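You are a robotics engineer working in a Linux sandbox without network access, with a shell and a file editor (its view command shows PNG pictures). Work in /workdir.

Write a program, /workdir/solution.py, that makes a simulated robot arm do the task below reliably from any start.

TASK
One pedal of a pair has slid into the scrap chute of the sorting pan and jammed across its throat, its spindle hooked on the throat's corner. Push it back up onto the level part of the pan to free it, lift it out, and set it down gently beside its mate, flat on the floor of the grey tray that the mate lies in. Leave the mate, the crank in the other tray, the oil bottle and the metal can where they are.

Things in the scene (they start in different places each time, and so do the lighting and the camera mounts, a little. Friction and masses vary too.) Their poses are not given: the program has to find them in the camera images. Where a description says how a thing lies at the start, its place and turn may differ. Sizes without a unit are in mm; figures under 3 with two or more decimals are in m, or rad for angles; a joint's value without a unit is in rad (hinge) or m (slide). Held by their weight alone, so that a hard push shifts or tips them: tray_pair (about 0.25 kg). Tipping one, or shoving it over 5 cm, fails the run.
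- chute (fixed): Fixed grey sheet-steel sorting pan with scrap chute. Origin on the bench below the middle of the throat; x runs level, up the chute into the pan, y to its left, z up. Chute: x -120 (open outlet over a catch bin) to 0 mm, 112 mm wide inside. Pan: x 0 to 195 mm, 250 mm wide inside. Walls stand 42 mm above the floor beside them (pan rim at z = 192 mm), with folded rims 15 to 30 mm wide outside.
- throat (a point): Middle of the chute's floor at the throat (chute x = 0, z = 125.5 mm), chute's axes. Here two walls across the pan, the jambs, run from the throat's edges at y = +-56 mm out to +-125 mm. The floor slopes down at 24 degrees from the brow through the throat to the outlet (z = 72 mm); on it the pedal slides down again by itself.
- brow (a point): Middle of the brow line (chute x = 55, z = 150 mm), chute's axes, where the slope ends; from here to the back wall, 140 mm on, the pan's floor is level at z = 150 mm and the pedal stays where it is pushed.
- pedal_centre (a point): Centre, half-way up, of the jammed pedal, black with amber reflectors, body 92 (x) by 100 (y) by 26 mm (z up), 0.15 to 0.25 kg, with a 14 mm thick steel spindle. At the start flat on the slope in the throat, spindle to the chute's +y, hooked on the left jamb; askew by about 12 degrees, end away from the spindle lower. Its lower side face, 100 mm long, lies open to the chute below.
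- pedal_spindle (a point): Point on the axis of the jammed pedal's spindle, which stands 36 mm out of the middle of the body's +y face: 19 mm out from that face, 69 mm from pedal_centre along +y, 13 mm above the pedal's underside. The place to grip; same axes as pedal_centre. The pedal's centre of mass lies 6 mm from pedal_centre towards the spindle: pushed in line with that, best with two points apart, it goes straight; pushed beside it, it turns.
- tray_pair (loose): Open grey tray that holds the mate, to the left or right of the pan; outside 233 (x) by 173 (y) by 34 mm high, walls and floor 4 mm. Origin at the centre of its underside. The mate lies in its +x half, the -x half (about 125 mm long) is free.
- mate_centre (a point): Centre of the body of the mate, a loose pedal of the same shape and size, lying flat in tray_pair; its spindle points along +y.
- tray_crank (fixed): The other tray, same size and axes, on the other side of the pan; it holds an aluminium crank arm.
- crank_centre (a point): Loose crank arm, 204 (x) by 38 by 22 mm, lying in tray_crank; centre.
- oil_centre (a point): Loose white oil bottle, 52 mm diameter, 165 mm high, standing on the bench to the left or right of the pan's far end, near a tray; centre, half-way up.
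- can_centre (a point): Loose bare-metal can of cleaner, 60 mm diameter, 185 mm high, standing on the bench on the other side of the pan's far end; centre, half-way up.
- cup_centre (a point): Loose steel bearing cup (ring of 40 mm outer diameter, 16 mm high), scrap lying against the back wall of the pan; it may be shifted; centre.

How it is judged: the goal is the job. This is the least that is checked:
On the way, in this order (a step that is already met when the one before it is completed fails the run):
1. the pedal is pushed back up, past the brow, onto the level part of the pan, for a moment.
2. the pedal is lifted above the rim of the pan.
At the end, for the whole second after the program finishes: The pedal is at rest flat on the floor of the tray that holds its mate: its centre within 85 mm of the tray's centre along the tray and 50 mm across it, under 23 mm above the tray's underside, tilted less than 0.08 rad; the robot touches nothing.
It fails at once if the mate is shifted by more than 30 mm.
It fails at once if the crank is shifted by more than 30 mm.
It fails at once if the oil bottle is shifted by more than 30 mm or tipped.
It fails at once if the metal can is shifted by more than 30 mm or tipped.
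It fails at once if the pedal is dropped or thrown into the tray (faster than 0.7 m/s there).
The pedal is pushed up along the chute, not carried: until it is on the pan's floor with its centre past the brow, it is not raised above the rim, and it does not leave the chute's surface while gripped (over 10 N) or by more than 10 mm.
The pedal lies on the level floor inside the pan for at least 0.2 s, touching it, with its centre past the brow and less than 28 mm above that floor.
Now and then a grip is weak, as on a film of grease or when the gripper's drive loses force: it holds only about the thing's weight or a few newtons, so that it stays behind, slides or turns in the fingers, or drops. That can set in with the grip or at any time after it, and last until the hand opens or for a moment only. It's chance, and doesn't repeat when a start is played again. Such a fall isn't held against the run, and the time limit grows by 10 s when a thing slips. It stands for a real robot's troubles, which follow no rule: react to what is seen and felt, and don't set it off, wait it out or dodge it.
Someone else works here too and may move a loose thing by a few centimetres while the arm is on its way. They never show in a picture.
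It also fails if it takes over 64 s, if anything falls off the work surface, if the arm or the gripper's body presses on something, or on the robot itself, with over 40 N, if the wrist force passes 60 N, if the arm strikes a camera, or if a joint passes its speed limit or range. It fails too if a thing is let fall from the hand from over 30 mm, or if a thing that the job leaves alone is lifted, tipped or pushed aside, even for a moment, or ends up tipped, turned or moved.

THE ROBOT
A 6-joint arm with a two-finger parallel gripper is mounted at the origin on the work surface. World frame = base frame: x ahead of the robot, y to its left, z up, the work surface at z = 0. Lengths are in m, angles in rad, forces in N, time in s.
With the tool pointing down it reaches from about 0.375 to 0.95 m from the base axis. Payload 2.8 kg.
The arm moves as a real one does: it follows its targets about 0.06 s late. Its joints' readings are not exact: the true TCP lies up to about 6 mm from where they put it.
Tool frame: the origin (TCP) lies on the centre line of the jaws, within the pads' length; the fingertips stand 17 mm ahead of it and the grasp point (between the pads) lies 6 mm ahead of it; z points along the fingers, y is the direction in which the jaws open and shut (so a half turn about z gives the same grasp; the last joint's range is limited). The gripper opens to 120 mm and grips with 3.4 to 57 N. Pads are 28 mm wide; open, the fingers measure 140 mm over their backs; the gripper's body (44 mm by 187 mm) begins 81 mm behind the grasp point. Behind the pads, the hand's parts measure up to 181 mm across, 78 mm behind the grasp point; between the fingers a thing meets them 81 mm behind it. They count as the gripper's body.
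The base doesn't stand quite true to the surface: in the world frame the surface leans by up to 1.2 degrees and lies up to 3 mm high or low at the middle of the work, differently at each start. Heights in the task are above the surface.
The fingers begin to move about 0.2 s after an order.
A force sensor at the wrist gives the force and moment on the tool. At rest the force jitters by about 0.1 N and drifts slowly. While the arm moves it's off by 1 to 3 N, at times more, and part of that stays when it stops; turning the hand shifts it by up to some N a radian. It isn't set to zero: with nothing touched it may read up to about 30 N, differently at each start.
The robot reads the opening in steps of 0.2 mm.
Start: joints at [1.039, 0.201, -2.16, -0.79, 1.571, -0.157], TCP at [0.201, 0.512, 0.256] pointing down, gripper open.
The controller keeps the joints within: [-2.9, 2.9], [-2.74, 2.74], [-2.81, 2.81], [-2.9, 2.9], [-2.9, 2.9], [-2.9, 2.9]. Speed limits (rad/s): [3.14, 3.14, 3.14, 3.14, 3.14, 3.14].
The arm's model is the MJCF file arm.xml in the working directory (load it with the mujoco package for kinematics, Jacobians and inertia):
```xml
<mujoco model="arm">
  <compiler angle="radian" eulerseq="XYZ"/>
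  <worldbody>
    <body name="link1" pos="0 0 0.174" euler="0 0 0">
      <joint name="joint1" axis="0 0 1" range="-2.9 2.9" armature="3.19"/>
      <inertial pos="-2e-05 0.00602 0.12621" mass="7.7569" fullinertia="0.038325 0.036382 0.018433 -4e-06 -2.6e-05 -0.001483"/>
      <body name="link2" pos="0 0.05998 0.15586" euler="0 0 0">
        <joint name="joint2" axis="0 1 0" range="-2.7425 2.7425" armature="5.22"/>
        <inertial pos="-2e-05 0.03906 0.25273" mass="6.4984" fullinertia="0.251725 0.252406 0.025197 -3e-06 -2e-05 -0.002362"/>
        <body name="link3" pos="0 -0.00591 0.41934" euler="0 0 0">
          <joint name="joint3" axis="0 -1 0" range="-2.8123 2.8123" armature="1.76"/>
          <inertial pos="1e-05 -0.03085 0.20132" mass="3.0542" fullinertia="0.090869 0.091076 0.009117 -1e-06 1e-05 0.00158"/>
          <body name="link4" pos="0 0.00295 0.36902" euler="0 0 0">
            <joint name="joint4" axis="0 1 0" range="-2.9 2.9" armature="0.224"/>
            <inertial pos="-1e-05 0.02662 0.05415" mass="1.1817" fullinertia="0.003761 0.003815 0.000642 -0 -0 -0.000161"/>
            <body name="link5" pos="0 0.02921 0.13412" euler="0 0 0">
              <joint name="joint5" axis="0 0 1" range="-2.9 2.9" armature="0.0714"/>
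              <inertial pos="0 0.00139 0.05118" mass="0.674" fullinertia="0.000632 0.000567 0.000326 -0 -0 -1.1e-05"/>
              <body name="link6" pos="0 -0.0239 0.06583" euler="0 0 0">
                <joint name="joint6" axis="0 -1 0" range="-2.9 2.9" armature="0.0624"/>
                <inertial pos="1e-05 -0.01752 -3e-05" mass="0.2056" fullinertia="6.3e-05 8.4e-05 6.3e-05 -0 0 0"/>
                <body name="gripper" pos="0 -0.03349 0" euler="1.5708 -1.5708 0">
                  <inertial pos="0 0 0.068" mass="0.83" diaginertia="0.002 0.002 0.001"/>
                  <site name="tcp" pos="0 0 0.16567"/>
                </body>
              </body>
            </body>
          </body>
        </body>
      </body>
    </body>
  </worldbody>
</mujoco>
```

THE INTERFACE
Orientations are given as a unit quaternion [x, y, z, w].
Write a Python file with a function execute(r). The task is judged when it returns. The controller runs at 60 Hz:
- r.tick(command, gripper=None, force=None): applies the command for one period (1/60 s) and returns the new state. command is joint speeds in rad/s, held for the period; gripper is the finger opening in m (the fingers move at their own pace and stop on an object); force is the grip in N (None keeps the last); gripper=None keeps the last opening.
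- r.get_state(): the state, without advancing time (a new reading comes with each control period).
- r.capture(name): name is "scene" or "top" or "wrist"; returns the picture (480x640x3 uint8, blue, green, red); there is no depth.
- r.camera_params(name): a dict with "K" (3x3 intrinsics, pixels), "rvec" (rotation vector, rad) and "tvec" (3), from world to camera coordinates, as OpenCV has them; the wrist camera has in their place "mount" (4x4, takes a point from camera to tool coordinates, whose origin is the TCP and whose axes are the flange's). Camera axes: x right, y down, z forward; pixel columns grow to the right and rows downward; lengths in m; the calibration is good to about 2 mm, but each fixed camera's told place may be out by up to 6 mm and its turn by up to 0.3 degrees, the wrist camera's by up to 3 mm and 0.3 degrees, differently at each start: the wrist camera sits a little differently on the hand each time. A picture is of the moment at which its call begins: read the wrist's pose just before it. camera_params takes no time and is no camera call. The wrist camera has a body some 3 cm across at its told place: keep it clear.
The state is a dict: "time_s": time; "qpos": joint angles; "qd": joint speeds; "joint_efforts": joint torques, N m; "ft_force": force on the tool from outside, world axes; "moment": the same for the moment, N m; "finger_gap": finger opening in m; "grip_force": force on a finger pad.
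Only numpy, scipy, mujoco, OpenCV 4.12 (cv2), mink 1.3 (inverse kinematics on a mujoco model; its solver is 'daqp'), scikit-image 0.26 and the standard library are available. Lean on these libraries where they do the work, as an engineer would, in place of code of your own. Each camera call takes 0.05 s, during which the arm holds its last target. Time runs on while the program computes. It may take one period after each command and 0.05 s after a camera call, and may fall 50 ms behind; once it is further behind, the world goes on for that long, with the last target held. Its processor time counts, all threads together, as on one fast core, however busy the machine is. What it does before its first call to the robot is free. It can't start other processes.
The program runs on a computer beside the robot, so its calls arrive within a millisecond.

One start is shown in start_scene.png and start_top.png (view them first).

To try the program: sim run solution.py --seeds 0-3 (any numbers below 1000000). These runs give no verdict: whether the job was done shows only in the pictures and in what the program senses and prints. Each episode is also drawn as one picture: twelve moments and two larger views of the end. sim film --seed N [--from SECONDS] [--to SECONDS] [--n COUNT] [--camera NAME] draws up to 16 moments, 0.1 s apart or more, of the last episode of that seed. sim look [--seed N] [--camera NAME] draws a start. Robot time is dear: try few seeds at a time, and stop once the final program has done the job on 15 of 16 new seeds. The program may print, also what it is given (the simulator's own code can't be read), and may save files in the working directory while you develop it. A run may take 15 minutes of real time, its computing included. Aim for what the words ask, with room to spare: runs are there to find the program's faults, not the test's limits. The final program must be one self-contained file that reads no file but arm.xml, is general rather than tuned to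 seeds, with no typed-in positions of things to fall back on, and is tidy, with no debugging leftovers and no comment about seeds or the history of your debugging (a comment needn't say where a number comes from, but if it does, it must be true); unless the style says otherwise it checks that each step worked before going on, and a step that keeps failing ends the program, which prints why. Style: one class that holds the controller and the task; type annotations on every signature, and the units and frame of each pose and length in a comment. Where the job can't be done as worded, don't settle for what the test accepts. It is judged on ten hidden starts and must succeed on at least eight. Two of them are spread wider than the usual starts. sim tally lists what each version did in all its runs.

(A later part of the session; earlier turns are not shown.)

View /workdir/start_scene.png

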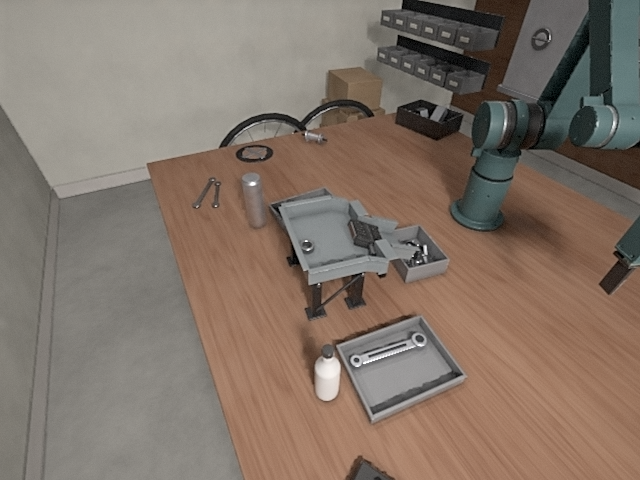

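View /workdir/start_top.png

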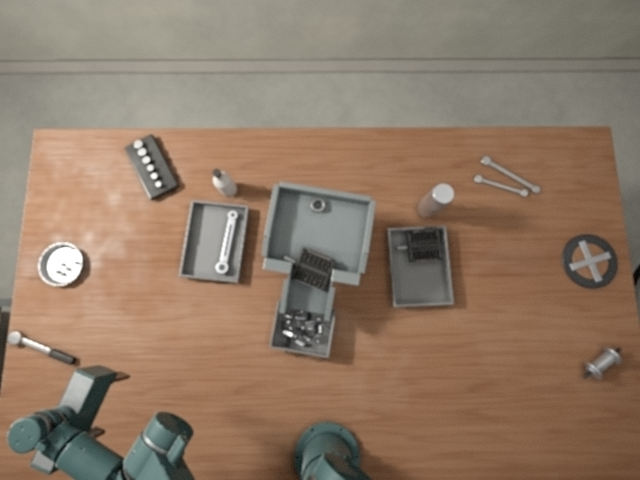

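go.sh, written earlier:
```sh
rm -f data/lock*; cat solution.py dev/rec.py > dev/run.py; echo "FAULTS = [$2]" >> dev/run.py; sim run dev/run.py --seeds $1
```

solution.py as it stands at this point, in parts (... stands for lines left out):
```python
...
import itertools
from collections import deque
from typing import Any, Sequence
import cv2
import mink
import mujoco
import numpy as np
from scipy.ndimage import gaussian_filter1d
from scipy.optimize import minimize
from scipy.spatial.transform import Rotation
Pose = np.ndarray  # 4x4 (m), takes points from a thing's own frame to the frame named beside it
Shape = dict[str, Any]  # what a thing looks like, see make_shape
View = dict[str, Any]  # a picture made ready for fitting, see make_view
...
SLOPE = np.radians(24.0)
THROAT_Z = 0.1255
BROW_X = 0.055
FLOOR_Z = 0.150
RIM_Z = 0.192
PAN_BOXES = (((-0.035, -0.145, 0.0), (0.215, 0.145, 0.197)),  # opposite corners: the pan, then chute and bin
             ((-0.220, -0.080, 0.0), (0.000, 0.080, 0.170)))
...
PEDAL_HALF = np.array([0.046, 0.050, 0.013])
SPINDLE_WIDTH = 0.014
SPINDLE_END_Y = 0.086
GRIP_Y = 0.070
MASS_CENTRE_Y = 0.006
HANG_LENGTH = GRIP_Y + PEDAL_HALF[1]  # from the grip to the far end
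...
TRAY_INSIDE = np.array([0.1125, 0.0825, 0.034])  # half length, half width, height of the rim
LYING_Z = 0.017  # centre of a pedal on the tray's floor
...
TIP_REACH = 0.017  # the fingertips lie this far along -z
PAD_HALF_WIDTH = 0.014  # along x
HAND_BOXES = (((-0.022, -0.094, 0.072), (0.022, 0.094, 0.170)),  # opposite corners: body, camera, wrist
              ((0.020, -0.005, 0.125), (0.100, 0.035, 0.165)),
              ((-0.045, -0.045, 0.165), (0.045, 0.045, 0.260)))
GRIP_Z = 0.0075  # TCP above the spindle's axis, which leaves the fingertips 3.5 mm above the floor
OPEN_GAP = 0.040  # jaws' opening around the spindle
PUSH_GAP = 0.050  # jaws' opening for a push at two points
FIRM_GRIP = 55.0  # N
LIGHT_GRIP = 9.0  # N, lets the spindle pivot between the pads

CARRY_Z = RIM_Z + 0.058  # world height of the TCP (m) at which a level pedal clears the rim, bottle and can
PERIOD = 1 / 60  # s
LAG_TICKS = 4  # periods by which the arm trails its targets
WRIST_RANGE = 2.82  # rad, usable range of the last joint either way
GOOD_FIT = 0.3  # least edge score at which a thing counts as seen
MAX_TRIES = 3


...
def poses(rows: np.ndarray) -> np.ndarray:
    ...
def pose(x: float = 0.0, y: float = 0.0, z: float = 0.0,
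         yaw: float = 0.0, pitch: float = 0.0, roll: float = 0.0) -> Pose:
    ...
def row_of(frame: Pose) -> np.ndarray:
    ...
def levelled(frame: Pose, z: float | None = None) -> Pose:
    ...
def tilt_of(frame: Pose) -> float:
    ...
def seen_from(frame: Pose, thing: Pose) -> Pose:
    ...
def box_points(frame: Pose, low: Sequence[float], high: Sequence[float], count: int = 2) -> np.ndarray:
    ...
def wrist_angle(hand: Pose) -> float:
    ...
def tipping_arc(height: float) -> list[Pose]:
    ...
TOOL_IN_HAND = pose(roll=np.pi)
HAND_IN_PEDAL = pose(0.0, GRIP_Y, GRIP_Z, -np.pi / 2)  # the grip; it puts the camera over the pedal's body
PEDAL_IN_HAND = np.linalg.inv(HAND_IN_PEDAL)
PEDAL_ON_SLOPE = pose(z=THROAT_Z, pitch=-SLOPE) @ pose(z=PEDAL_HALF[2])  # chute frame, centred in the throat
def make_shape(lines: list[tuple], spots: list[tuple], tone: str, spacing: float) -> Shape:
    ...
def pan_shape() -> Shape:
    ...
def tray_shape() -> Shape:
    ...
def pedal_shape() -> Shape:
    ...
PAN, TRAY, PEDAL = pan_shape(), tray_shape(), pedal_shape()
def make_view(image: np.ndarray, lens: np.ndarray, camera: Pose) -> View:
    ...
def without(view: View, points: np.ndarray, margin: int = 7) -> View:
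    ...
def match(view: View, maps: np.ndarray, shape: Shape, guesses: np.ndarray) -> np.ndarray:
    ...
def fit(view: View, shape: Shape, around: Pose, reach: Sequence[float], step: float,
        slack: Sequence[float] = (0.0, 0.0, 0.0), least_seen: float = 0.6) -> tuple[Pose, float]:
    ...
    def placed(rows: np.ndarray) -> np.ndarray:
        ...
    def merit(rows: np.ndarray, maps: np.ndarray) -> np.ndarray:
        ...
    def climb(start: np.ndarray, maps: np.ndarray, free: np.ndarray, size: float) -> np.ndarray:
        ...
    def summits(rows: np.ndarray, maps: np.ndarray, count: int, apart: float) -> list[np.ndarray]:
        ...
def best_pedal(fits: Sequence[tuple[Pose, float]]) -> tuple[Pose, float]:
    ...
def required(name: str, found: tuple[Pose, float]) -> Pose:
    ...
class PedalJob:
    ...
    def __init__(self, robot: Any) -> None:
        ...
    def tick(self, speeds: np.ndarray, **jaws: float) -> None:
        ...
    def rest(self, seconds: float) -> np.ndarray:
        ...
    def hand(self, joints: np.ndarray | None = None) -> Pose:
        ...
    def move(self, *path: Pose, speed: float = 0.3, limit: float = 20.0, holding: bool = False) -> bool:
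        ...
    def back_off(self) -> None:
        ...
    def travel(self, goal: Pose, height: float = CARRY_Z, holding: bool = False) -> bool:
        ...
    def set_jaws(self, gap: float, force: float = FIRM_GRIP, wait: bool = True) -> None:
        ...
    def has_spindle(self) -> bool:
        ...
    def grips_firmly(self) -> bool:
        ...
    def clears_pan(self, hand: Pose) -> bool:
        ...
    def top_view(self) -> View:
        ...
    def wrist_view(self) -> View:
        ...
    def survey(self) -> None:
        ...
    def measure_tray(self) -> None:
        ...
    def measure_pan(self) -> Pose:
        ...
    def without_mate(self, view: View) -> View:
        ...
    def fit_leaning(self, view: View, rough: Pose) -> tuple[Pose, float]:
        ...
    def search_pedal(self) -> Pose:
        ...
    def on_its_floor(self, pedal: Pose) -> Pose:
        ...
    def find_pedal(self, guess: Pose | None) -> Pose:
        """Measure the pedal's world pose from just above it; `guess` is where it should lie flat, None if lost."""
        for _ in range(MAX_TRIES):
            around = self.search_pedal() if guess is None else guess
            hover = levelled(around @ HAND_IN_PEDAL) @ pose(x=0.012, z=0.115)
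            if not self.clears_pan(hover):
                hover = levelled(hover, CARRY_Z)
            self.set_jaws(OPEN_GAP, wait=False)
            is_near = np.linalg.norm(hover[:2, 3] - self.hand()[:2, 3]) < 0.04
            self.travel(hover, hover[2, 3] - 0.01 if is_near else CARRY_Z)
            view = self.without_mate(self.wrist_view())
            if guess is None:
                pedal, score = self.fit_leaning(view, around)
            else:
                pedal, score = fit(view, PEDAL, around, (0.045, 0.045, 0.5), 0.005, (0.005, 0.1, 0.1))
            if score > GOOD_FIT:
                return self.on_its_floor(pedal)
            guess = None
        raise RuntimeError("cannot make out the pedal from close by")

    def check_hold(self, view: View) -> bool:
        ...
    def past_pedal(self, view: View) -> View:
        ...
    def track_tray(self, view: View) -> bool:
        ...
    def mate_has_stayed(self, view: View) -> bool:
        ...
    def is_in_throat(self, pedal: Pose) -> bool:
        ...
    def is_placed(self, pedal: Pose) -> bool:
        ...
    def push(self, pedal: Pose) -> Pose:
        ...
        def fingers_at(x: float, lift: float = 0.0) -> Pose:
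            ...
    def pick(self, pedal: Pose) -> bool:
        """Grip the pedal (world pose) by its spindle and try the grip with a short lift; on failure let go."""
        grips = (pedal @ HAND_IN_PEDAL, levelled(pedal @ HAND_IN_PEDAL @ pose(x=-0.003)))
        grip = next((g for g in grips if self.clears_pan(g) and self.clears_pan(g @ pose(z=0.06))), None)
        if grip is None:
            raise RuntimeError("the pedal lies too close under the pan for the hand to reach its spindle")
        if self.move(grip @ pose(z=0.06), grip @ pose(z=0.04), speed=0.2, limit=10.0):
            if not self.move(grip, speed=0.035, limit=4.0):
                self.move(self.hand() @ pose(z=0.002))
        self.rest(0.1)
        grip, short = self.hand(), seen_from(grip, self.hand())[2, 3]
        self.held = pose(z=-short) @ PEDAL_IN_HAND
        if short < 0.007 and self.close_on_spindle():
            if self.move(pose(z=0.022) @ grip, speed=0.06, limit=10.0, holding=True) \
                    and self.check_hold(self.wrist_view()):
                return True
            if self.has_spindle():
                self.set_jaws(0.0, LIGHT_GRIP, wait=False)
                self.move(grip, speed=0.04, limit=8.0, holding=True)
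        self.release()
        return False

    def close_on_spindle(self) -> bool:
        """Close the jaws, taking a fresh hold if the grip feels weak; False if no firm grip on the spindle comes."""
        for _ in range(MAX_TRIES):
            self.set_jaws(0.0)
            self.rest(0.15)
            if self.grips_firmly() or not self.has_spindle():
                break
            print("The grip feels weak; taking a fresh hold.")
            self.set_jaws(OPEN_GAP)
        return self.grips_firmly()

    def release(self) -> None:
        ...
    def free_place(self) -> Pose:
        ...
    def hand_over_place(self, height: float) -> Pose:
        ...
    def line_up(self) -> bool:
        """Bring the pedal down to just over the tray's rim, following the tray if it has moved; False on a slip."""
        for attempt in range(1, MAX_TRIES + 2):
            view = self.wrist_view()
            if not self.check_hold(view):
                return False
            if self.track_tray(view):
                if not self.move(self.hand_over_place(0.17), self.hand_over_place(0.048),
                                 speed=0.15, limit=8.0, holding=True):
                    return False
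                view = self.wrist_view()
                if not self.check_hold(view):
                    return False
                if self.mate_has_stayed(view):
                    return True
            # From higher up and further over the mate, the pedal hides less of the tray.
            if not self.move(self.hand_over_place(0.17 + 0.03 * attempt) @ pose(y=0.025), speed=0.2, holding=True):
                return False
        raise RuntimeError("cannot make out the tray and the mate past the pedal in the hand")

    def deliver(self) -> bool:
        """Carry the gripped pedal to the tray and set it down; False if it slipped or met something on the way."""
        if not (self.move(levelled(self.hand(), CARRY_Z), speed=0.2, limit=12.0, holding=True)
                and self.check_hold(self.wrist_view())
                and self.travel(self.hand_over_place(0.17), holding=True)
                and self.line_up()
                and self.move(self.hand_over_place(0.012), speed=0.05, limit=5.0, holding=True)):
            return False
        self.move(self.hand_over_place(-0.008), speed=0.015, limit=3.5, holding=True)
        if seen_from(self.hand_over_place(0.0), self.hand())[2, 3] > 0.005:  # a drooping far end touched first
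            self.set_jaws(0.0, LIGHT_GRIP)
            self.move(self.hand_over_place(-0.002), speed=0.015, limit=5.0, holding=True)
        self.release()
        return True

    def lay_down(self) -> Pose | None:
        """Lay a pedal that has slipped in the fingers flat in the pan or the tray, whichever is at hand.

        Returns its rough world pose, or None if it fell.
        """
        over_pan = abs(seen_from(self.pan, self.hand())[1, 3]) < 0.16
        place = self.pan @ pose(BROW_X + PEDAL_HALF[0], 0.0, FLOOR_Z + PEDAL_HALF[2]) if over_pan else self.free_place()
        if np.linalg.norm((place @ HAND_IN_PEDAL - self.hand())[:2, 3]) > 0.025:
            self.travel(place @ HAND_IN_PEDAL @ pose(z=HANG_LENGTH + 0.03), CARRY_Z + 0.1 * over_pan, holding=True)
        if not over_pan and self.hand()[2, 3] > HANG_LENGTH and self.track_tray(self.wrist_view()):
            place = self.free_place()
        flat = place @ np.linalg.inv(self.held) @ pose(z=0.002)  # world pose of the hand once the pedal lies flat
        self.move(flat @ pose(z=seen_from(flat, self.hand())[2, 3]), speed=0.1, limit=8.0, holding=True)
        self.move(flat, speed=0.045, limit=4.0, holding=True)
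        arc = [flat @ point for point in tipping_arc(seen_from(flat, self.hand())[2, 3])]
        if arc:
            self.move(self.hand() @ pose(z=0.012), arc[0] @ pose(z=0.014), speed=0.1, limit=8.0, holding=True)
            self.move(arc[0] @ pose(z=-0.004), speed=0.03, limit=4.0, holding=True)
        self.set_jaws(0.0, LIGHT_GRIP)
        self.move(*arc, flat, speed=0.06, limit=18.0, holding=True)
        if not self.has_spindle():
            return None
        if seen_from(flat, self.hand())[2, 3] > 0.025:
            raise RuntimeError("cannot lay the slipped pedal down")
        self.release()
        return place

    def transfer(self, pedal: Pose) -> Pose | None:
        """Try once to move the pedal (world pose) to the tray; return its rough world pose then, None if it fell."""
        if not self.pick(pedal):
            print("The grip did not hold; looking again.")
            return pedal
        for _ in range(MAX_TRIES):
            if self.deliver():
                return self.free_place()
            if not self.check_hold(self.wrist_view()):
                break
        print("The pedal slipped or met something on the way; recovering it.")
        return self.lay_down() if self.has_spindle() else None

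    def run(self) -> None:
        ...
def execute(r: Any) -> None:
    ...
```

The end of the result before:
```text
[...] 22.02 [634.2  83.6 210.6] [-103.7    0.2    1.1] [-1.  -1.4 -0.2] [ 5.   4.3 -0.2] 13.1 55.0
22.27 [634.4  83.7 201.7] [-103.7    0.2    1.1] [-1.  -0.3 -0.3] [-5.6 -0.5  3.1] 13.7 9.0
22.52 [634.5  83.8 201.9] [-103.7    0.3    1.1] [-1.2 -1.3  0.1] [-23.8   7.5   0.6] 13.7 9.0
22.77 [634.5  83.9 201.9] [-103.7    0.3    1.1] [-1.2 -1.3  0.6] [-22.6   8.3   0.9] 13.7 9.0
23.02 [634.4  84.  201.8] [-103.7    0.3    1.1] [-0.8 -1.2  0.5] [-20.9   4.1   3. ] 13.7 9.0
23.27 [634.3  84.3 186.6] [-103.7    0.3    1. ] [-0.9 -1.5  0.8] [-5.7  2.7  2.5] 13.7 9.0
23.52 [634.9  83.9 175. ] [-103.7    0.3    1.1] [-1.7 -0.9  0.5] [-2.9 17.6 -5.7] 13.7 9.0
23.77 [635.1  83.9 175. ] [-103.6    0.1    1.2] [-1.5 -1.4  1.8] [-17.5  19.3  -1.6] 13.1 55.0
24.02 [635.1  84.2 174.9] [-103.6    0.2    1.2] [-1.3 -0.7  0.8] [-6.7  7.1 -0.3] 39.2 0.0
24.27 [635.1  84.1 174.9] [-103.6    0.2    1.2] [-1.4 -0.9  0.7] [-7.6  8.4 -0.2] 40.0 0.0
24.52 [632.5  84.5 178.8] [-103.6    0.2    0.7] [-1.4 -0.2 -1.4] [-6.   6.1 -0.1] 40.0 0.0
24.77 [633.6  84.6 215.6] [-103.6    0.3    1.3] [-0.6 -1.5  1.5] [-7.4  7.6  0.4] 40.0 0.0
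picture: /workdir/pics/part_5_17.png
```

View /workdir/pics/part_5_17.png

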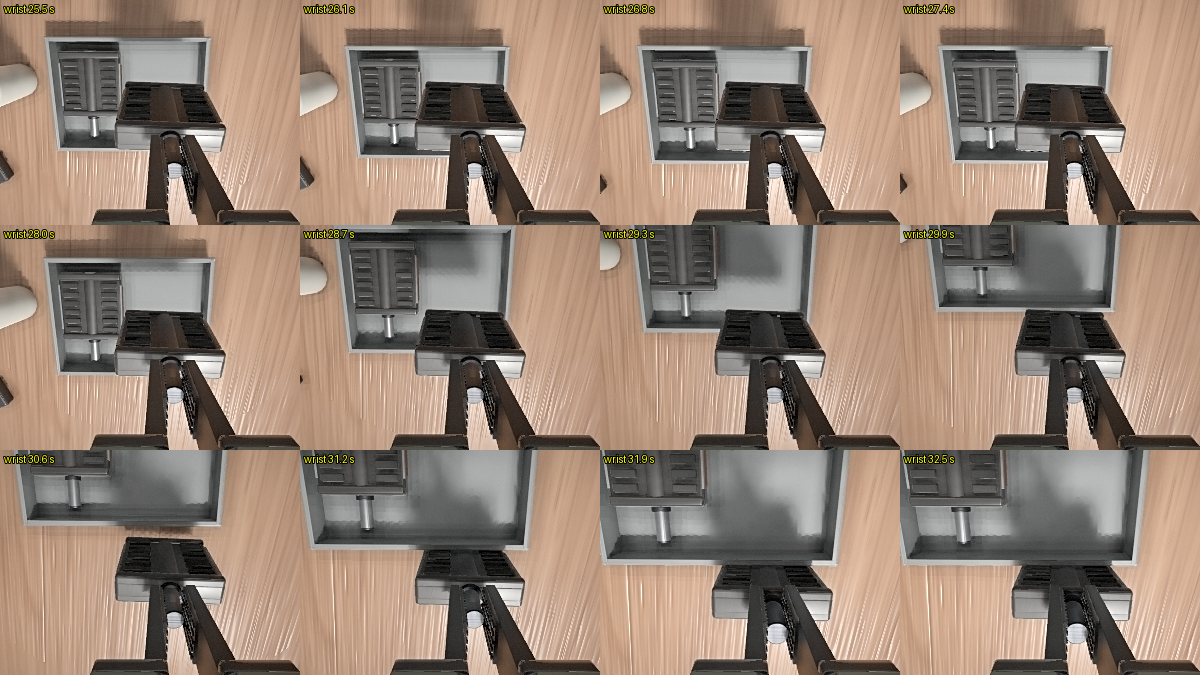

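```bash
cd /workdir; python - <<'E'
s=open('solution.py').read()
def rep(a,b):
    global s
    assert s.count(a)==1,(a,s.count(a)); s=s.replace(a,b)
def between(a,b,new):
    global s
    i=s.index(a); j=s.index(b,i); s=s[:i]+new+s[j:]
between("        if np.linalg.norm((place @ HAND_IN_PEDAL - self.hand())","        if not over_pan and",'''        for _ in range(MAX_TRIES):
            if not self.has_spindle():
                return None
            if np.linalg.norm((place @ HAND_IN_PEDAL - self.hand())[:2, 3]) < 0.025:
                break
            self.travel(place @ HAND_IN_PEDAL @ pose(z=HANG_LENGTH + 0.03), CARRY_Z + 0.1 * over_pan, holding=True)
        else:
            raise RuntimeError("cannot bring the slipped pedal to a place where it can be laid down")
''')
i=s.index("        flat = place @ np.linalg.inv(self.held)"); j=s.index("    def transfer")
s=s[:i]+s[i:j].replace(", holding=True","")+s[j:]
rep("self.move(grip, speed=0.04, limit=8.0, holding=True)","self.move(grip, speed=0.04, limit=8.0)")
rep("speed=0.015, limit=3.5, holding=True)","speed=0.015, limit=3.5)")
rep("speed=0.015, limit=5.0, holding=True)","speed=0.015, limit=5.0)")
rep('''        if not self.has_spindle():
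            return None
        if seen_from(flat, self.hand())[2, 3] > 0.025:
            raise RuntimeError("cannot lay the slipped pedal down")
        self.release()
        return place
''','''        is_held = self.has_spindle()
        if is_held and seen_from(flat, self.hand())[2, 3] > 0.025:
            raise RuntimeError("cannot lay the slipped pedal down")
        self.release()
        return place if is_held else None
''')
rep('''        self.move(flat, speed=0.045, limit=4.0)
''','''        self.move(flat, speed=0.045, limit=4.0, holding=False)
''')
s=s.replace("limit=4.0, holding=False)\n","limit=4.0)\n        if not self.has_spindle():\n            return None\n")
open('solution.py','w').write(s)
E
sh dev/go.sh 17-18 "(5.2,0.16,0.0,3.4),(5.3,0.14,0.0,3.4)" | grep -v 'in tray'
```

```text
seed 17: ran (37.47 s, 2.58 s of it while the program computed)
  peaks (forces smoothed over 0.04 s; joint_speed as a share of its limit): {'wrist_N': 7.31, 'joint_speed': 0.55}
  printed:
    tag 36815 (5.3, 0.14, 0.0, 3.4)
    The grip feels weak; taking a fresh hold.
      21.0 v5 pedal [ 587.  -122.1  240.9] [-5.2  0.2  0.1] d [ 0.3  0.3 -2.7] 0.52
      24.0 v6 pedal [501.4 347.4 206.4] [-0.  -0.2 -4.1] d [-8.6 -2.1 -7.7] 0.15
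    The pedal slipped or met something on the way; recovering it.
      24.4 v7 tray  [557.  370.1  11.3] [ 5.1 -1.   0.5] d [-3.4 -2.5 -0. ] 0.64
      24.4 v7 pedal [616.6 356.9  29.1] [ 5.9 -1.   0.5] d [-0.3 -0.7  0. ] 0.5
      27.4 stop at [499.3 417.2 143.3] gap 12.9
      29.7 stop at [506.3 351.3 141.9] gap 12.9
      35.9 v8 pedal [510.5 343.7  27.9] [ 4.3 -6.2  5.7] d [ 2.  -4.   0.6] 0.6
    Done: the pedal lies flat in the tray beside its mate.
seed 18: ran (47.7 s, 2.73 s of it while the program computed)
  peaks (forces smoothed over 0.04 s; joint_speed as a share of its limit): {'wrist_N': 8.63, 'joint_speed': 0.49}
  printed:
    tag 76260 (5.2, 0.16, 0.0, 3.4)
      21.3 stop at [670.7 116.9 180.7] gap 13.7
    The grip did not hold; looking again.
      23.7 v5 pedal [653.1  49.6 167.8] [-14.1  -0.3   0.6] d [ 0.4 -0.5 -3.3] 0.61
    The grip feels weak; taking a fresh hold.
      29.5 v6 pedal [652.9  49.2 190.3] [-14.3  -1.9   3. ] d [-0.5  0.5 -3.6] 0.54
      30.6 v7 pedal [652.3  50.6 240.8] [-14.2  -0.4   2.7] d [-0.5  0.5 -3.4] 0.53
      33.6 v8 pedal [ 446.4 -393.8  237.9] [1.4 0.1 1.2] d [13.1  1.6 -5. ] 0.1
    The pedal slipped or met something on the way; recovering it.
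      35.5 v9 tray  [ 433.3 -477.3    2.5] [ 7.1 -1.1 -0.7] d [-0.1  1.6 -0. ] 0.63
      35.5 v9 pedal [ 492.5 -486.6   20.8] [ 4.6 -1.1 -0.6] d [-0.5 -0.9 -0. ] 0.61
      37.2 stop at [ 373.7 -431.1  146.2] gap 12.4
      39.5 stop at [ 381.6 -496.6  146.5] gap 12.4
      46.1 v10 pedal [ 386.2 -510.7   18.3] [ 7.  -2.4 -0. ] d [ 0.8 -9.5 -0.6] 0.6
    Done: the pedal lies flat in the tray beside its mate.
seed 17 drawn, picture: /workdir/pics/film_27_17.png
seed 18 drawn, picture: /workdir/pics/film_27_18.png
2 run
```

```bash
cd /workdir; python - <<'E'
s=open('solution.py').read()
def rep(a,b):
    global s
    assert s.count(a)==1,(a,s.count(a)); s=s.replace(a,b)
rep('''            # From higher up and further over the mate, the pedal hides less of the tray.
            if not self.move(self.hand_over_place(0.17 + 0.03 * attempt) @ pose(y=0.025), speed=0.2, holding=True):
''','''            # Look again from one side and then the other, to see what the pedal hid.
            if not self.move(self.hand_over_place(SIGHTING_Z) @ pose(y=0.025 * (-1) ** attempt), holding=True):
''')
s=s.replace("self.hand_over_place(0.17)","self.hand_over_place(SIGHTING_Z)")
rep("PERIOD = 1 / 60","SIGHTING_Z = 0.17  # m above its place in the tray, at which even a hanging pedal is clear of the tray\nPERIOD = 1 / 60")
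rep('''        flat = place @ np.linalg.inv(self.held) @ pose(z=0.002)  # world pose of the hand once the pedal lies flat
''','''        # World pose of the hand once the pedal lies flat, allowing for the spindle having slid out a little.
        flat = place @ np.linalg.inv(self.held) @ pose(x=-0.004, z=0.002)
''')
open('solution.py','w').write(s)
E
awk 'length>120{print FILENAME": "FNR}' solution.py; wc -l solution.py; sed -n '/^# -* the robot/,$p' solution.py
```

```text
788 solution.py
# ---------------------------------------------------------------- the robot

class PedalJob:
    """The arm's controller and the task."""

    def __init__(self, robot: Any) -> None:
        model = mujoco.MjModel.from_xml_path("arm.xml")
        self.plan = mink.Configuration(model)  # the joint angles (rad) that the arm is sent to
        self.scratch = mink.Configuration(model)
        self.tcp_task = mink.FrameTask("tcp", "site", position_cost=1.0, orientation_cost=0.5)
        self.limits = [mink.ConfigurationLimit(model, min_distance_from_limits=0.03),
                       mink.VelocityLimit(model, {model.joint(i).name: 2.6 for i in range(model.njnt)})]
        self.robot = robot
        self.state = robot.get_state()
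        self.plan.update(self.state["qpos"])
        self.planned = deque([self.plan.q] * LAG_TICKS, maxlen=LAG_TICKS)  # recent joint plans (rad)
        self.readings = deque([self.plan.q], maxlen=6)  # recent joint readings (rad)
        self.pan = np.eye(4)  # chute frame in the world
        self.tray = np.eye(4)  # the mate's tray in the world
        self.mate = np.eye(4)  # the mate in the world
        self.held = PEDAL_IN_HAND  # the gripped pedal in the hand frame

    # ------------------------------------------------------------ motion

    def tick(self, speeds: np.ndarray, **jaws: float) -> None:
        """Run one period at the joint speeds (rad/s), trimming away the arm's sag."""
        trim = np.clip(3.0 * (self.planned[0] - self.state["qpos"]), -0.05, 0.05)
        self.plan.integrate_inplace(speeds, PERIOD)
        self.state = self.robot.tick(speeds + trim, **jaws)
        self.planned.append(self.plan.q)
        self.readings.append(np.array(self.state["qpos"]))

    def rest(self, seconds: float) -> np.ndarray:
        """Stand still; return the wrist force (N, world axes) at the end of that time."""
        forces = []
        for _ in range(round(seconds / PERIOD)):
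            self.tick(np.zeros(6))
            forces.append(self.state["ft_force"])
        return np.mean(forces[-5:], axis=0)

    def hand(self, joints: np.ndarray | None = None) -> Pose:
        """World pose of the hand at the joint angles (rad), by default the ones last read."""
        self.scratch.update(self.state["qpos"] if joints is None else joints)
        return self.scratch.get_transform_frame_to_world("tcp", "site").as_matrix() @ TOOL_IN_HAND

    def move(self, *path: Pose, speed: float = 0.3, limit: float = 20.0, holding: bool = False) -> bool:
        """Take the hand through world poses at `speed` (m/s), with rounded corners.

        Returns False if it stopped short: when opposed by over `limit` (N) or, if `holding`, if the grip gave way.
        """
        path = (self.hand(self.plan.q), *path)
        rows = np.array([row_of(point) for point in path])
        for row, point in zip(rows, path):  # turn the way round that the last joint allows
            wrist, bearing = wrist_angle(point), np.arctan2(row[1], row[0])
            row[3] += 2 * np.pi * np.round((bearing - wrist - row[3]) / (2 * np.pi))
            row[3] += wrist - np.clip(wrist, -WRIST_RANGE, WRIST_RANGE)
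        legs = np.diff(rows, axis=0)
        durations = np.maximum(np.linalg.norm(legs[:, :3], axis=1) / speed, np.linalg.norm(legs[:, 3:], axis=1) / 1.4)
        marks = np.r_[0, np.cumsum(durations + 1e-6)]
        times = np.arange(-0.2, marks[-1] + 0.2, PERIOD)
        samples = np.column_stack([np.interp(times, marks, column) for column in rows.T])
        samples = gaussian_filter1d(samples, 0.075 / PERIOD, axis=0, mode="nearest", truncate=2.5)
        zero, load = self.rest(0.1), np.zeros(3)  # N, world axes
        squeeze = self.state["grip_force"]
        for sample, heading in zip(samples, np.gradient(samples[:, :3], axis=0)):
            self.tcp_task.set_target(mink.SE3.from_matrix(pose(*sample) @ TOOL_IN_HAND))
            speeds = mink.solve_ik(self.plan, [self.tcp_task], PERIOD, "daqp", 1e-6, limits=self.limits)
            self.tick(speeds)
            load += 0.5 * (self.state["ft_force"] - zero - load)
            drift = 6.0 * np.linalg.norm(sample[3:] - rows[0, 3:])  # N; the sensor's zero shifts as the hand turns
            opposing = -load @ heading / (np.linalg.norm(heading) + 1e-12)
            if max(opposing, np.linalg.norm(load) - 15.0) > limit + drift:
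                self.back_off()
                return False
            if holding and (not self.has_spindle() or self.state["grip_force"] < squeeze - FIRM_GRIP / 2):
                for share in np.linspace(0.8, 0.0, 6):
                    self.tick(share * speeds)
                return False
        return True

    def back_off(self) -> None:
        """Return to where the arm was a moment ago, which takes the load off a contact."""
        way = self.readings[0] - self.plan.q
        ticks = max(2, int(np.ceil(np.abs(way).max() / (0.4 * PERIOD))))
        for _ in range(ticks):
            self.tick(way / (ticks * PERIOD))
        self.rest(0.15)

    def travel(self, goal: Pose, height: float = CARRY_Z, holding: bool = False) -> bool:
        """Go to a world pose by way of `height` (m, world); False if the pedal it was `holding` is lost or struck."""
        start = self.hand()
        path = [point if point[2, 3] > height else levelled(point, height) for point in (start, goal)]
        arrived = self.move(*path, goal, speed=0.22 if holding else 0.4, limit=10.0 if holding else 20.0,
                            holding=holding)
        if not arrived and not holding:
            raise RuntimeError("the hand ran into something")
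        return arrived

    def set_jaws(self, gap: float, force: float = FIRM_GRIP, wait: bool = True) -> None:
        """Send the jaws to an opening (m) with a grip force (N) and, if asked, wait until they stop."""
        self.tick(np.zeros(6), gripper=gap, force=force)
        if wait:
            self.rest(0.3)
            for _ in range(15):
                before = self.state["finger_gap"]
                self.rest(0.1)
                if abs(self.state["finger_gap"] - before) < 0.001:
                    break

    def has_spindle(self) -> bool:
        """Whether the jaws stand as wide as the spindle."""
        return abs(self.state["finger_gap"] - SPINDLE_WIDTH) < 0.004

    def grips_firmly(self) -> bool:
        """Whether the jaws are on the spindle with about their full force."""
        return self.has_spindle() and self.state["grip_force"] > 0.7 * FIRM_GRIP

    def clears_pan(self, hand: Pose) -> bool:
        """Whether the hand's body, camera and wrist are clear of the pan with the hand at this world pose."""
        points = np.vstack([box_points(seen_from(self.pan, hand), low, high, 5) for low, high in HAND_BOXES])
        return not any(np.all((points > low) & (points < high), axis=1).any() for low, high in PAN_BOXES)

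    # ------------------------------------------------------------ looking

    def top_view(self) -> View:
        """The top camera's view."""
        params = self.robot.camera_params("top")
        world = np.eye(4)  # the world in the camera's frame
        world[:3, :3] = Rotation.from_rotvec(np.ravel(params["rvec"])).as_matrix()
        world[:3, 3] = np.ravel(params["tvec"])
        return make_view(self.robot.capture("top"), params["K"], np.linalg.inv(world))

    def wrist_view(self) -> View:
        """The wrist camera's view once the arm has settled, with the fingers blanked out."""
        self.rest(0.2)
        params = self.robot.camera_params("wrist")
        hand, inner = self.hand(), self.state["finger_gap"] / 2
        view = make_view(self.robot.capture("wrist"), params["K"], hand @ TOOL_IN_HAND @ params["mount"])
        for s in (-1, 1):
            finger = box_points(hand, (-PAD_HALF_WIDTH, s * inner, -TIP_REACH),
                                (PAD_HALF_WIDTH, s * (inner + 0.012), 0.075))
            view = without(view, finger)
        return view

    def survey(self) -> None:
        """Find the pan and the mate's tray roughly, searching the arm's workspace in the top camera."""
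        view = self.top_view()
        self.pan = required("pan", fit(view, PAN, pose(x=0.57), (0.22, 0.27, 0.9), 0.015))
        options = []
        for side in (-1, 1):
            beside = pose(self.pan[0, 3], self.pan[1, 3] + 0.36 * side)
            tray, score = fit(view, TRAY, beside, (0.25, 0.2, np.pi / 2), 0.015)
            for frame in (tray, tray @ pose(yaw=np.pi)):
                patch = box_points(frame, (0.03, -0.045, 0.028), (0.09, 0.015, 0.03))  # the top of a mate
                darkness = view["dark"][without(view, patch, margin=0)["clear"] == 0].mean()
                options.append((darkness, frame, score))
        self.tray = required("mate's tray", max(options, key=lambda option: option[0])[1:])

    def measure_tray(self) -> None:
        """Measure the tray and the mate from above."""
        self.travel(levelled(self.tray @ pose(0.02, -0.017), 0.3))
        view = self.wrist_view()
        self.tray = required("tray", fit(view, TRAY, self.tray, (0.06, 0.06, 0.35), 0.006, (0.01, 0.02, 0.02)))
        half = self.tray @ pose(x=TRAY_INSIDE[0] / 2, z=LYING_Z)
        self.mate = required("mate", fit(view, PEDAL, half, (0.03, 0.035, 0.3), 0.005))

    def measure_pan(self) -> Pose:
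        """Measure the pan from above; return the jammed pedal's world pose."""
        self.travel(self.pan @ pose(0.115, -0.017, 0.44))
        view = self.wrist_view()
        self.pan = required("pan", fit(view, PAN, self.pan, (0.025, 0.025, 0.06), 0.005, (0.01, 0.02, 0.02)))
        pedal, score = fit(view, PEDAL, self.pan @ PEDAL_ON_SLOPE, (0.05, 0.03, 0.45), 0.005)
        return pedal if score > GOOD_FIT else self.search_pedal()

    def without_mate(self, view: View) -> View:
        """The view with the mate blanked out, lest it be taken for the pedal."""
        return without(view, box_points(self.mate, -0.75 * PEDAL_HALF, 0.75 * PEDAL_HALF))

    def fit_leaning(self, view: View, rough: Pose) -> tuple[Pose, float]:
        """World pose and score of a pedal near the world pose `rough`, which may lean any way."""
        leans = ((0.3, 0.0), (-0.3, 0.0), (0.0, 0.3), (0.0, -0.3))  # pitch and roll, rad
        starts = [rough] + [levelled(rough) @ pose(z=0.008, pitch=pitch, roll=roll) for pitch, roll in leans]
        return best_pedal([fit(view, PEDAL, start, (0.01, 0.01, 0.1), 0.005, (0.012, 0.15, 0.15)) for start in starts])

    def search_pedal(self) -> Pose:
        """Look from high up for a pedal that is not where it should be; return its rough world pose."""
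        self.set_jaws(0.12, wait=False)
        for spot in (self.hand() @ PEDAL_IN_HAND, self.tray, self.pan @ pose(x=BROW_X)):
            x, y = spot[:2, 3]  # m, world
            self.travel(pose(x, y, 0.42, row_of(self.hand())[3]) @ pose(x=0.05))
            view = self.without_mate(self.wrist_view())
            grounds = ((pose(x, y, self.tray[2, 3] + LYING_Z + 0.005), (0.16, 0.2, np.pi)),
                       (self.pan @ pose(0.11, 0.0, FLOOR_Z + 0.02), (0.07, 0.12, np.pi)),
                       (self.pan @ PEDAL_ON_SLOPE, (0.06, 0.07, np.pi)))
            pedal, score = best_pedal([fit(view, PEDAL, around, reach, 0.011, (0.01, 0.1, 0.1))
                                       for around, reach in grounds])
            if score > GOOD_FIT:
                return pedal
        raise RuntimeError("the pedal is nowhere to be seen")

    def on_its_floor(self, pedal: Pose) -> Pose:
        """A pedal's world pose laid flat on the pan's, tray's or bench's floor, if that is about how it was seen."""
        in_tray = np.all(np.abs(seen_from(self.tray, pedal)[:2, 3]) < TRAY_INSIDE[:2])
        floors = ((self.pan, FLOOR_Z + PEDAL_HALF[2]), (self.tray, LYING_Z if in_tray else PEDAL_HALF[2]))
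        for frame, height in floors:
            local = seen_from(frame, pedal)
            if tilt_of(local) < 0.15 and abs(local[2, 3] - height) < 0.011:
                return frame @ levelled(local, height)
        return pedal

    def find_pedal(self, guess: Pose | None) -> Pose:
        """Measure the pedal's world pose from just above it; `guess` is where it should lie flat, None if lost."""
        for _ in range(MAX_TRIES):
            around = self.search_pedal() if guess is None else guess
            hover = levelled(around @ HAND_IN_PEDAL) @ pose(x=0.012, z=0.115)
            if not self.clears_pan(hover):
                hover = levelled(hover, CARRY_Z)
            self.set_jaws(OPEN_GAP, wait=False)
            is_near = np.linalg.norm(hover[:2, 3] - self.hand()[:2, 3]) < 0.04
            self.travel(hover, hover[2, 3] - 0.01 if is_near else CARRY_Z)
            view = self.without_mate(self.wrist_view())
            if guess is None:
                pedal, score = self.fit_leaning(view, around)
            else:
                pedal, score = fit(view, PEDAL, around, (0.045, 0.045, 0.5), 0.005, (0.005, 0.1, 0.1))
            if score > GOOD_FIT:
                return self.on_its_floor(pedal)
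            guess = None
        raise RuntimeError("cannot make out the pedal from close by")

    def check_hold(self, view: View) -> bool:
        """Measure the pedal in the hand; False if it is gone, is held weakly or has turned in the fingers."""
        if not self.grips_firmly():
            return False
        hand, depth = self.hand(), self.held[2, 3]
        around = hand @ levelled(PEDAL_IN_HAND, depth)
        pedal, score = fit(view, PEDAL, around, (0.003, 0.003, 0.06), 0.003, (0.006, 0.02, 0.15))
        held = seen_from(hand, pedal)
        if score < GOOD_FIT or tilt_of(held) > 0.14 or abs(held[2, 3] - depth) > 0.01:
            return False
        self.held = levelled(held, depth)
        return True

    def past_pedal(self, view: View) -> View:
        """The view with the pedal in the hand blanked out."""
        return without(view, box_points(self.hand() @ self.held, -PEDAL_HALF, PEDAL_HALF))

    def track_tray(self, view: View) -> bool:
        """Measure the tray and the mate anew past the pedal in the hand; False if they cannot be made out."""
        view = self.past_pedal(view)
        tray, tray_score = fit(view, TRAY, self.tray, (0.06, 0.06, 0.35), 0.006, least_seen=0.2)
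        carried_along = tray @ seen_from(self.tray, self.mate)
        mate, mate_score = fit(view, PEDAL, carried_along, (0.03, 0.03, 0.25), 0.005, least_seen=0.3)
        if min(tray_score, mate_score) < GOOD_FIT:
            return False
        self.tray, self.mate = tray, mate
        return True

    def mate_has_stayed(self, view: View) -> bool:
        """Whether the mate, seen past the pedal in the hand, is still where it was measured."""
        mate, score = fit(self.past_pedal(view), PEDAL, self.mate, (0.0, 0.0, 0.0), 0.003, least_seen=0.3)
        return score > GOOD_FIT and np.linalg.norm(mate[:3, 3] - self.mate[:3, 3]) < 0.005

    # ------------------------------------------------------------ the task

    def is_in_throat(self, pedal: Pose) -> bool:
        """Whether a pedal at this world pose lies in line with the chute and short of the level floor."""
        x, y, z = seen_from(self.pan, pedal)[:3, 3]  # m, chute frame
        return -0.06 < x < BROW_X + 0.015 and abs(y) < 0.05 and z > 0.1

    def is_placed(self, pedal: Pose) -> bool:
        """Whether a pedal at this world pose lies flat on the floor of the mate's tray."""
        local = seen_from(self.tray, pedal)
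        x, y, z = local[:3, 3]  # m, tray frame
        return abs(x) < 0.078 and abs(y) < 0.045 and abs(z - LYING_Z) < 0.005 and tilt_of(local) < 0.08

    def push(self, pedal: Pose) -> Pose:
        """Push the pedal (world pose) up over the brow with both fingers; return where it should then lie."""
        local = seen_from(self.pan, pedal)
        lane = float(np.clip((local @ pose(y=MASS_CENTRE_Y))[1, 3], -0.01, 0.01))  # y (m), chute frame
        start = box_points(local, -PEDAL_HALF, PEDAL_HALF)[:, 0].min() - 0.012  # x (m), chute frame

        def fingers_at(x: float, lift: float = 0.0) -> Pose:
            """World pose of the hand with the fingers' leading edges at x (m, chute frame), `lift` (m) higher."""
            tips = min(THROAT_Z + x * np.tan(SLOPE) + 0.011, FLOOR_Z + 0.008)
            return self.pan @ pose(x - PAD_HALF_WIDTH, lane, tips + TIP_REACH + lift)

        self.set_jaws(PUSH_GAP, wait=False)
        self.travel(fingers_at(start, 0.05))
        if self.move(fingers_at(start), speed=0.06, limit=6.0):
            self.move(fingers_at(BROW_X - 0.007), fingers_at(BROW_X), speed=0.055, limit=12.0)
        clear = self.hand() @ pose(x=-0.008, z=0.002)
        self.move(clear, clear @ pose(z=0.06), speed=0.15)
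        return self.pan @ pose(BROW_X + PEDAL_HALF[0], lane, FLOOR_Z + PEDAL_HALF[2])

    def pick(self, pedal: Pose) -> bool:
        """Grip the pedal (world pose) by its spindle and try the grip with a short lift; on failure let go."""
        grips = (pedal @ HAND_IN_PEDAL, levelled(pedal @ HAND_IN_PEDAL @ pose(x=-0.003)))
        grip = next((g for g in grips if self.clears_pan(g) and self.clears_pan(g @ pose(z=0.06))), None)
        if grip is None:
            raise RuntimeError("the pedal lies too close under the pan for the hand to reach its spindle")
        if self.move(grip @ pose(z=0.06), grip @ pose(z=0.04), speed=0.2, limit=10.0):
            if not self.move(grip, speed=0.035, limit=4.0):
                self.move(self.hand() @ pose(z=0.002))
        self.rest(0.1)
        grip, short = self.hand(), seen_from(grip, self.hand())[2, 3]
        self.held = pose(z=-short) @ PEDAL_IN_HAND
        if short < 0.007 and self.close_on_spindle():
            if self.move(pose(z=0.022) @ grip, speed=0.06, limit=10.0, holding=True) \
                    and self.check_hold(self.wrist_view()):
                return True
            if self.has_spindle():
                self.set_jaws(0.0, LIGHT_GRIP, wait=False)
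                self.move(grip, speed=0.04, limit=8.0)
        self.release()
        return False

    def close_on_spindle(self) -> bool:
        """Close the jaws, taking a fresh hold if the grip feels weak; False if no firm grip on the spindle comes."""
        for _ in range(MAX_TRIES):
            self.set_jaws(0.0)
            self.rest(0.15)
            if self.grips_firmly() or not self.has_spindle():
                break
            print("The grip feels weak; taking a fresh hold.")
            self.set_jaws(OPEN_GAP)
        return self.grips_firmly()

    def release(self) -> None:
        """Open the jaws and draw the fingers clear."""
        self.set_jaws(max(OPEN_GAP, self.state["finger_gap"] + 0.01))
        self.move(self.hand() @ pose(z=0.045), speed=0.15)

    def free_place(self) -> Pose:
        """World pose for the pedal in the middle of the tray's free part, as square to it as the wrist allows."""
        mate_edge = box_points(seen_from(self.tray, self.mate), -PEDAL_HALF, PEDAL_HALF)[:, 0].min()
        middle = self.tray @ pose(x=(mate_edge - TRAY_INSIDE[0]) / 2, z=LYING_Z)
        centring = pose(y=(PEDAL_HALF[1] - SPINDLE_END_Y) / 2)
        wrist = wrist_angle(middle @ centring @ HAND_IN_PEDAL)
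        return middle @ pose(yaw=wrist - np.clip(wrist, -WRIST_RANGE, WRIST_RANGE)) @ centring

    def hand_over_place(self, height: float) -> Pose:
        """World pose of the hand that holds the pedal `height` (m) above its place in the tray."""
        return self.free_place() @ pose(z=height) @ np.linalg.inv(self.held)

    def line_up(self) -> bool:
        """Bring the pedal down to just over the tray's rim, following the tray if it has moved; False on a slip."""
        for attempt in range(1, MAX_TRIES + 2):
            view = self.wrist_view()
            if not self.check_hold(view):
                return False
            if self.track_tray(view):
                if not self.move(self.hand_over_place(SIGHTING_Z), self.hand_over_place(0.048),
                                 speed=0.15, limit=8.0, holding=True):
                    return False
                view = self.wrist_view()
                if not self.check_hold(view):
                    return False
                if self.mate_has_stayed(view):
                    return True
            # Look again from one side and then the other, to see what the pedal hid.
            if not self.move(self.hand_over_place(SIGHTING_Z) @ pose(y=0.025 * (-1) ** attempt), holding=True):
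                return False
        raise RuntimeError("cannot make out the tray and the mate past the pedal in the hand")

    def deliver(self) -> bool:
        """Carry the gripped pedal to the tray and set it down; False if it slipped or met something on the way."""
        if not (self.move(levelled(self.hand(), CARRY_Z), speed=0.2, limit=12.0, holding=True)
                and self.check_hold(self.wrist_view())
                and self.travel(self.hand_over_place(SIGHTING_Z), holding=True)
                and self.line_up()
                and self.move(self.hand_over_place(0.012), speed=0.05, limit=5.0, holding=True)):
            return False
        self.move(self.hand_over_place(-0.008), speed=0.015, limit=3.5)
        if seen_from(self.hand_over_place(0.0), self.hand())[2, 3] > 0.005:  # a drooping far end touched first
            self.set_jaws(0.0, LIGHT_GRIP)
            self.move(self.hand_over_place(-0.002), speed=0.015, limit=5.0)
        self.release()
        return True

    def lay_down(self) -> Pose | None:
        """Lay a pedal that has slipped in the fingers flat in the pan or the tray, whichever is at hand.

        Returns its rough world pose, or None if it fell.
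        """
        over_pan = abs(seen_from(self.pan, self.hand())[1, 3]) < 0.16
        place = self.pan @ pose(BROW_X + PEDAL_HALF[0], 0.0, FLOOR_Z + PEDAL_HALF[2]) if over_pan else self.free_place()
        for _ in range(MAX_TRIES):
            if not self.has_spindle():
                return None
            if np.linalg.norm((place @ HAND_IN_PEDAL - self.hand())[:2, 3]) < 0.025:
                break
            self.travel(place @ HAND_IN_PEDAL @ pose(z=HANG_LENGTH + 0.03), CARRY_Z + 0.1 * over_pan, holding=True)
        else:
            raise RuntimeError("cannot bring the slipped pedal to a place where it can be laid down")
        if not over_pan and self.hand()[2, 3] > HANG_LENGTH and self.track_tray(self.wrist_view()):
            place = self.free_place()
        # World pose of the hand once the pedal lies flat, allowing for the spindle having slid out a little.
        flat = place @ np.linalg.inv(self.held) @ pose(x=-0.004, z=0.002)
        self.move(flat @ pose(z=seen_from(flat, self.hand())[2, 3]), speed=0.1, limit=8.0)
        self.move(flat, speed=0.045, limit=4.0)
        if not self.has_spindle():
            return None
        arc = [flat @ point for point in tipping_arc(seen_from(flat, self.hand())[2, 3])]
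        if arc:
            self.move(self.hand() @ pose(z=0.012), arc[0] @ pose(z=0.014), speed=0.1, limit=8.0)
            self.move(arc[0] @ pose(z=-0.004), speed=0.03, limit=4.0)
        self.set_jaws(0.0, LIGHT_GRIP)
        self.move(*arc, flat, speed=0.06, limit=18.0)
        is_held = self.has_spindle()
        if is_held and seen_from(flat, self.hand())[2, 3] > 0.025:
            raise RuntimeError("cannot lay the slipped pedal down")
        self.release()
        return place if is_held else None

    def transfer(self, pedal: Pose) -> Pose | None:
        """Try once to move the pedal (world pose) to the tray; return its rough world pose then, None if it fell."""
        if not self.pick(pedal):
            print("The grip did not hold; looking again.")
            return pedal
        for _ in range(MAX_TRIES):
            if self.deliver():
                return self.free_place()
            if not self.check_hold(self.wrist_view()):
                break
        print("The pedal slipped or met something on the way; recovering it.")
        return self.lay_down() if self.has_spindle() else None

    def run(self) -> None:
        """Do the job, choosing each step by where the pedal is seen to lie."""
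        self.survey()
        self.measure_tray()
        pedal = self.measure_pan()
        pushes = grips = 0
        while not self.is_placed(pedal):
            if self.is_in_throat(pedal):
                pushes += 1
                if pushes > MAX_TRIES:
                    raise RuntimeError("the pedal will not stay on the level part of the pan")
                guess = self.push(pedal)
            else:
                grips += 1
                if grips > MAX_TRIES + 2:
                    raise RuntimeError("the pedal cannot be gripped and carried to the tray")
                guess = self.transfer(pedal)
            pedal = self.find_pedal(guess)


def execute(r: Any) -> None:
    """Do the job with the robot `r` and print how it ended."""
    cv2.setNumThreads(1)
    try:
        PedalJob(r).run()
    except RuntimeError as reason:
        print(f"Stopped: {reason}.")
    else:
        print("Done: the pedal lies flat in the tray beside its mate.")
```

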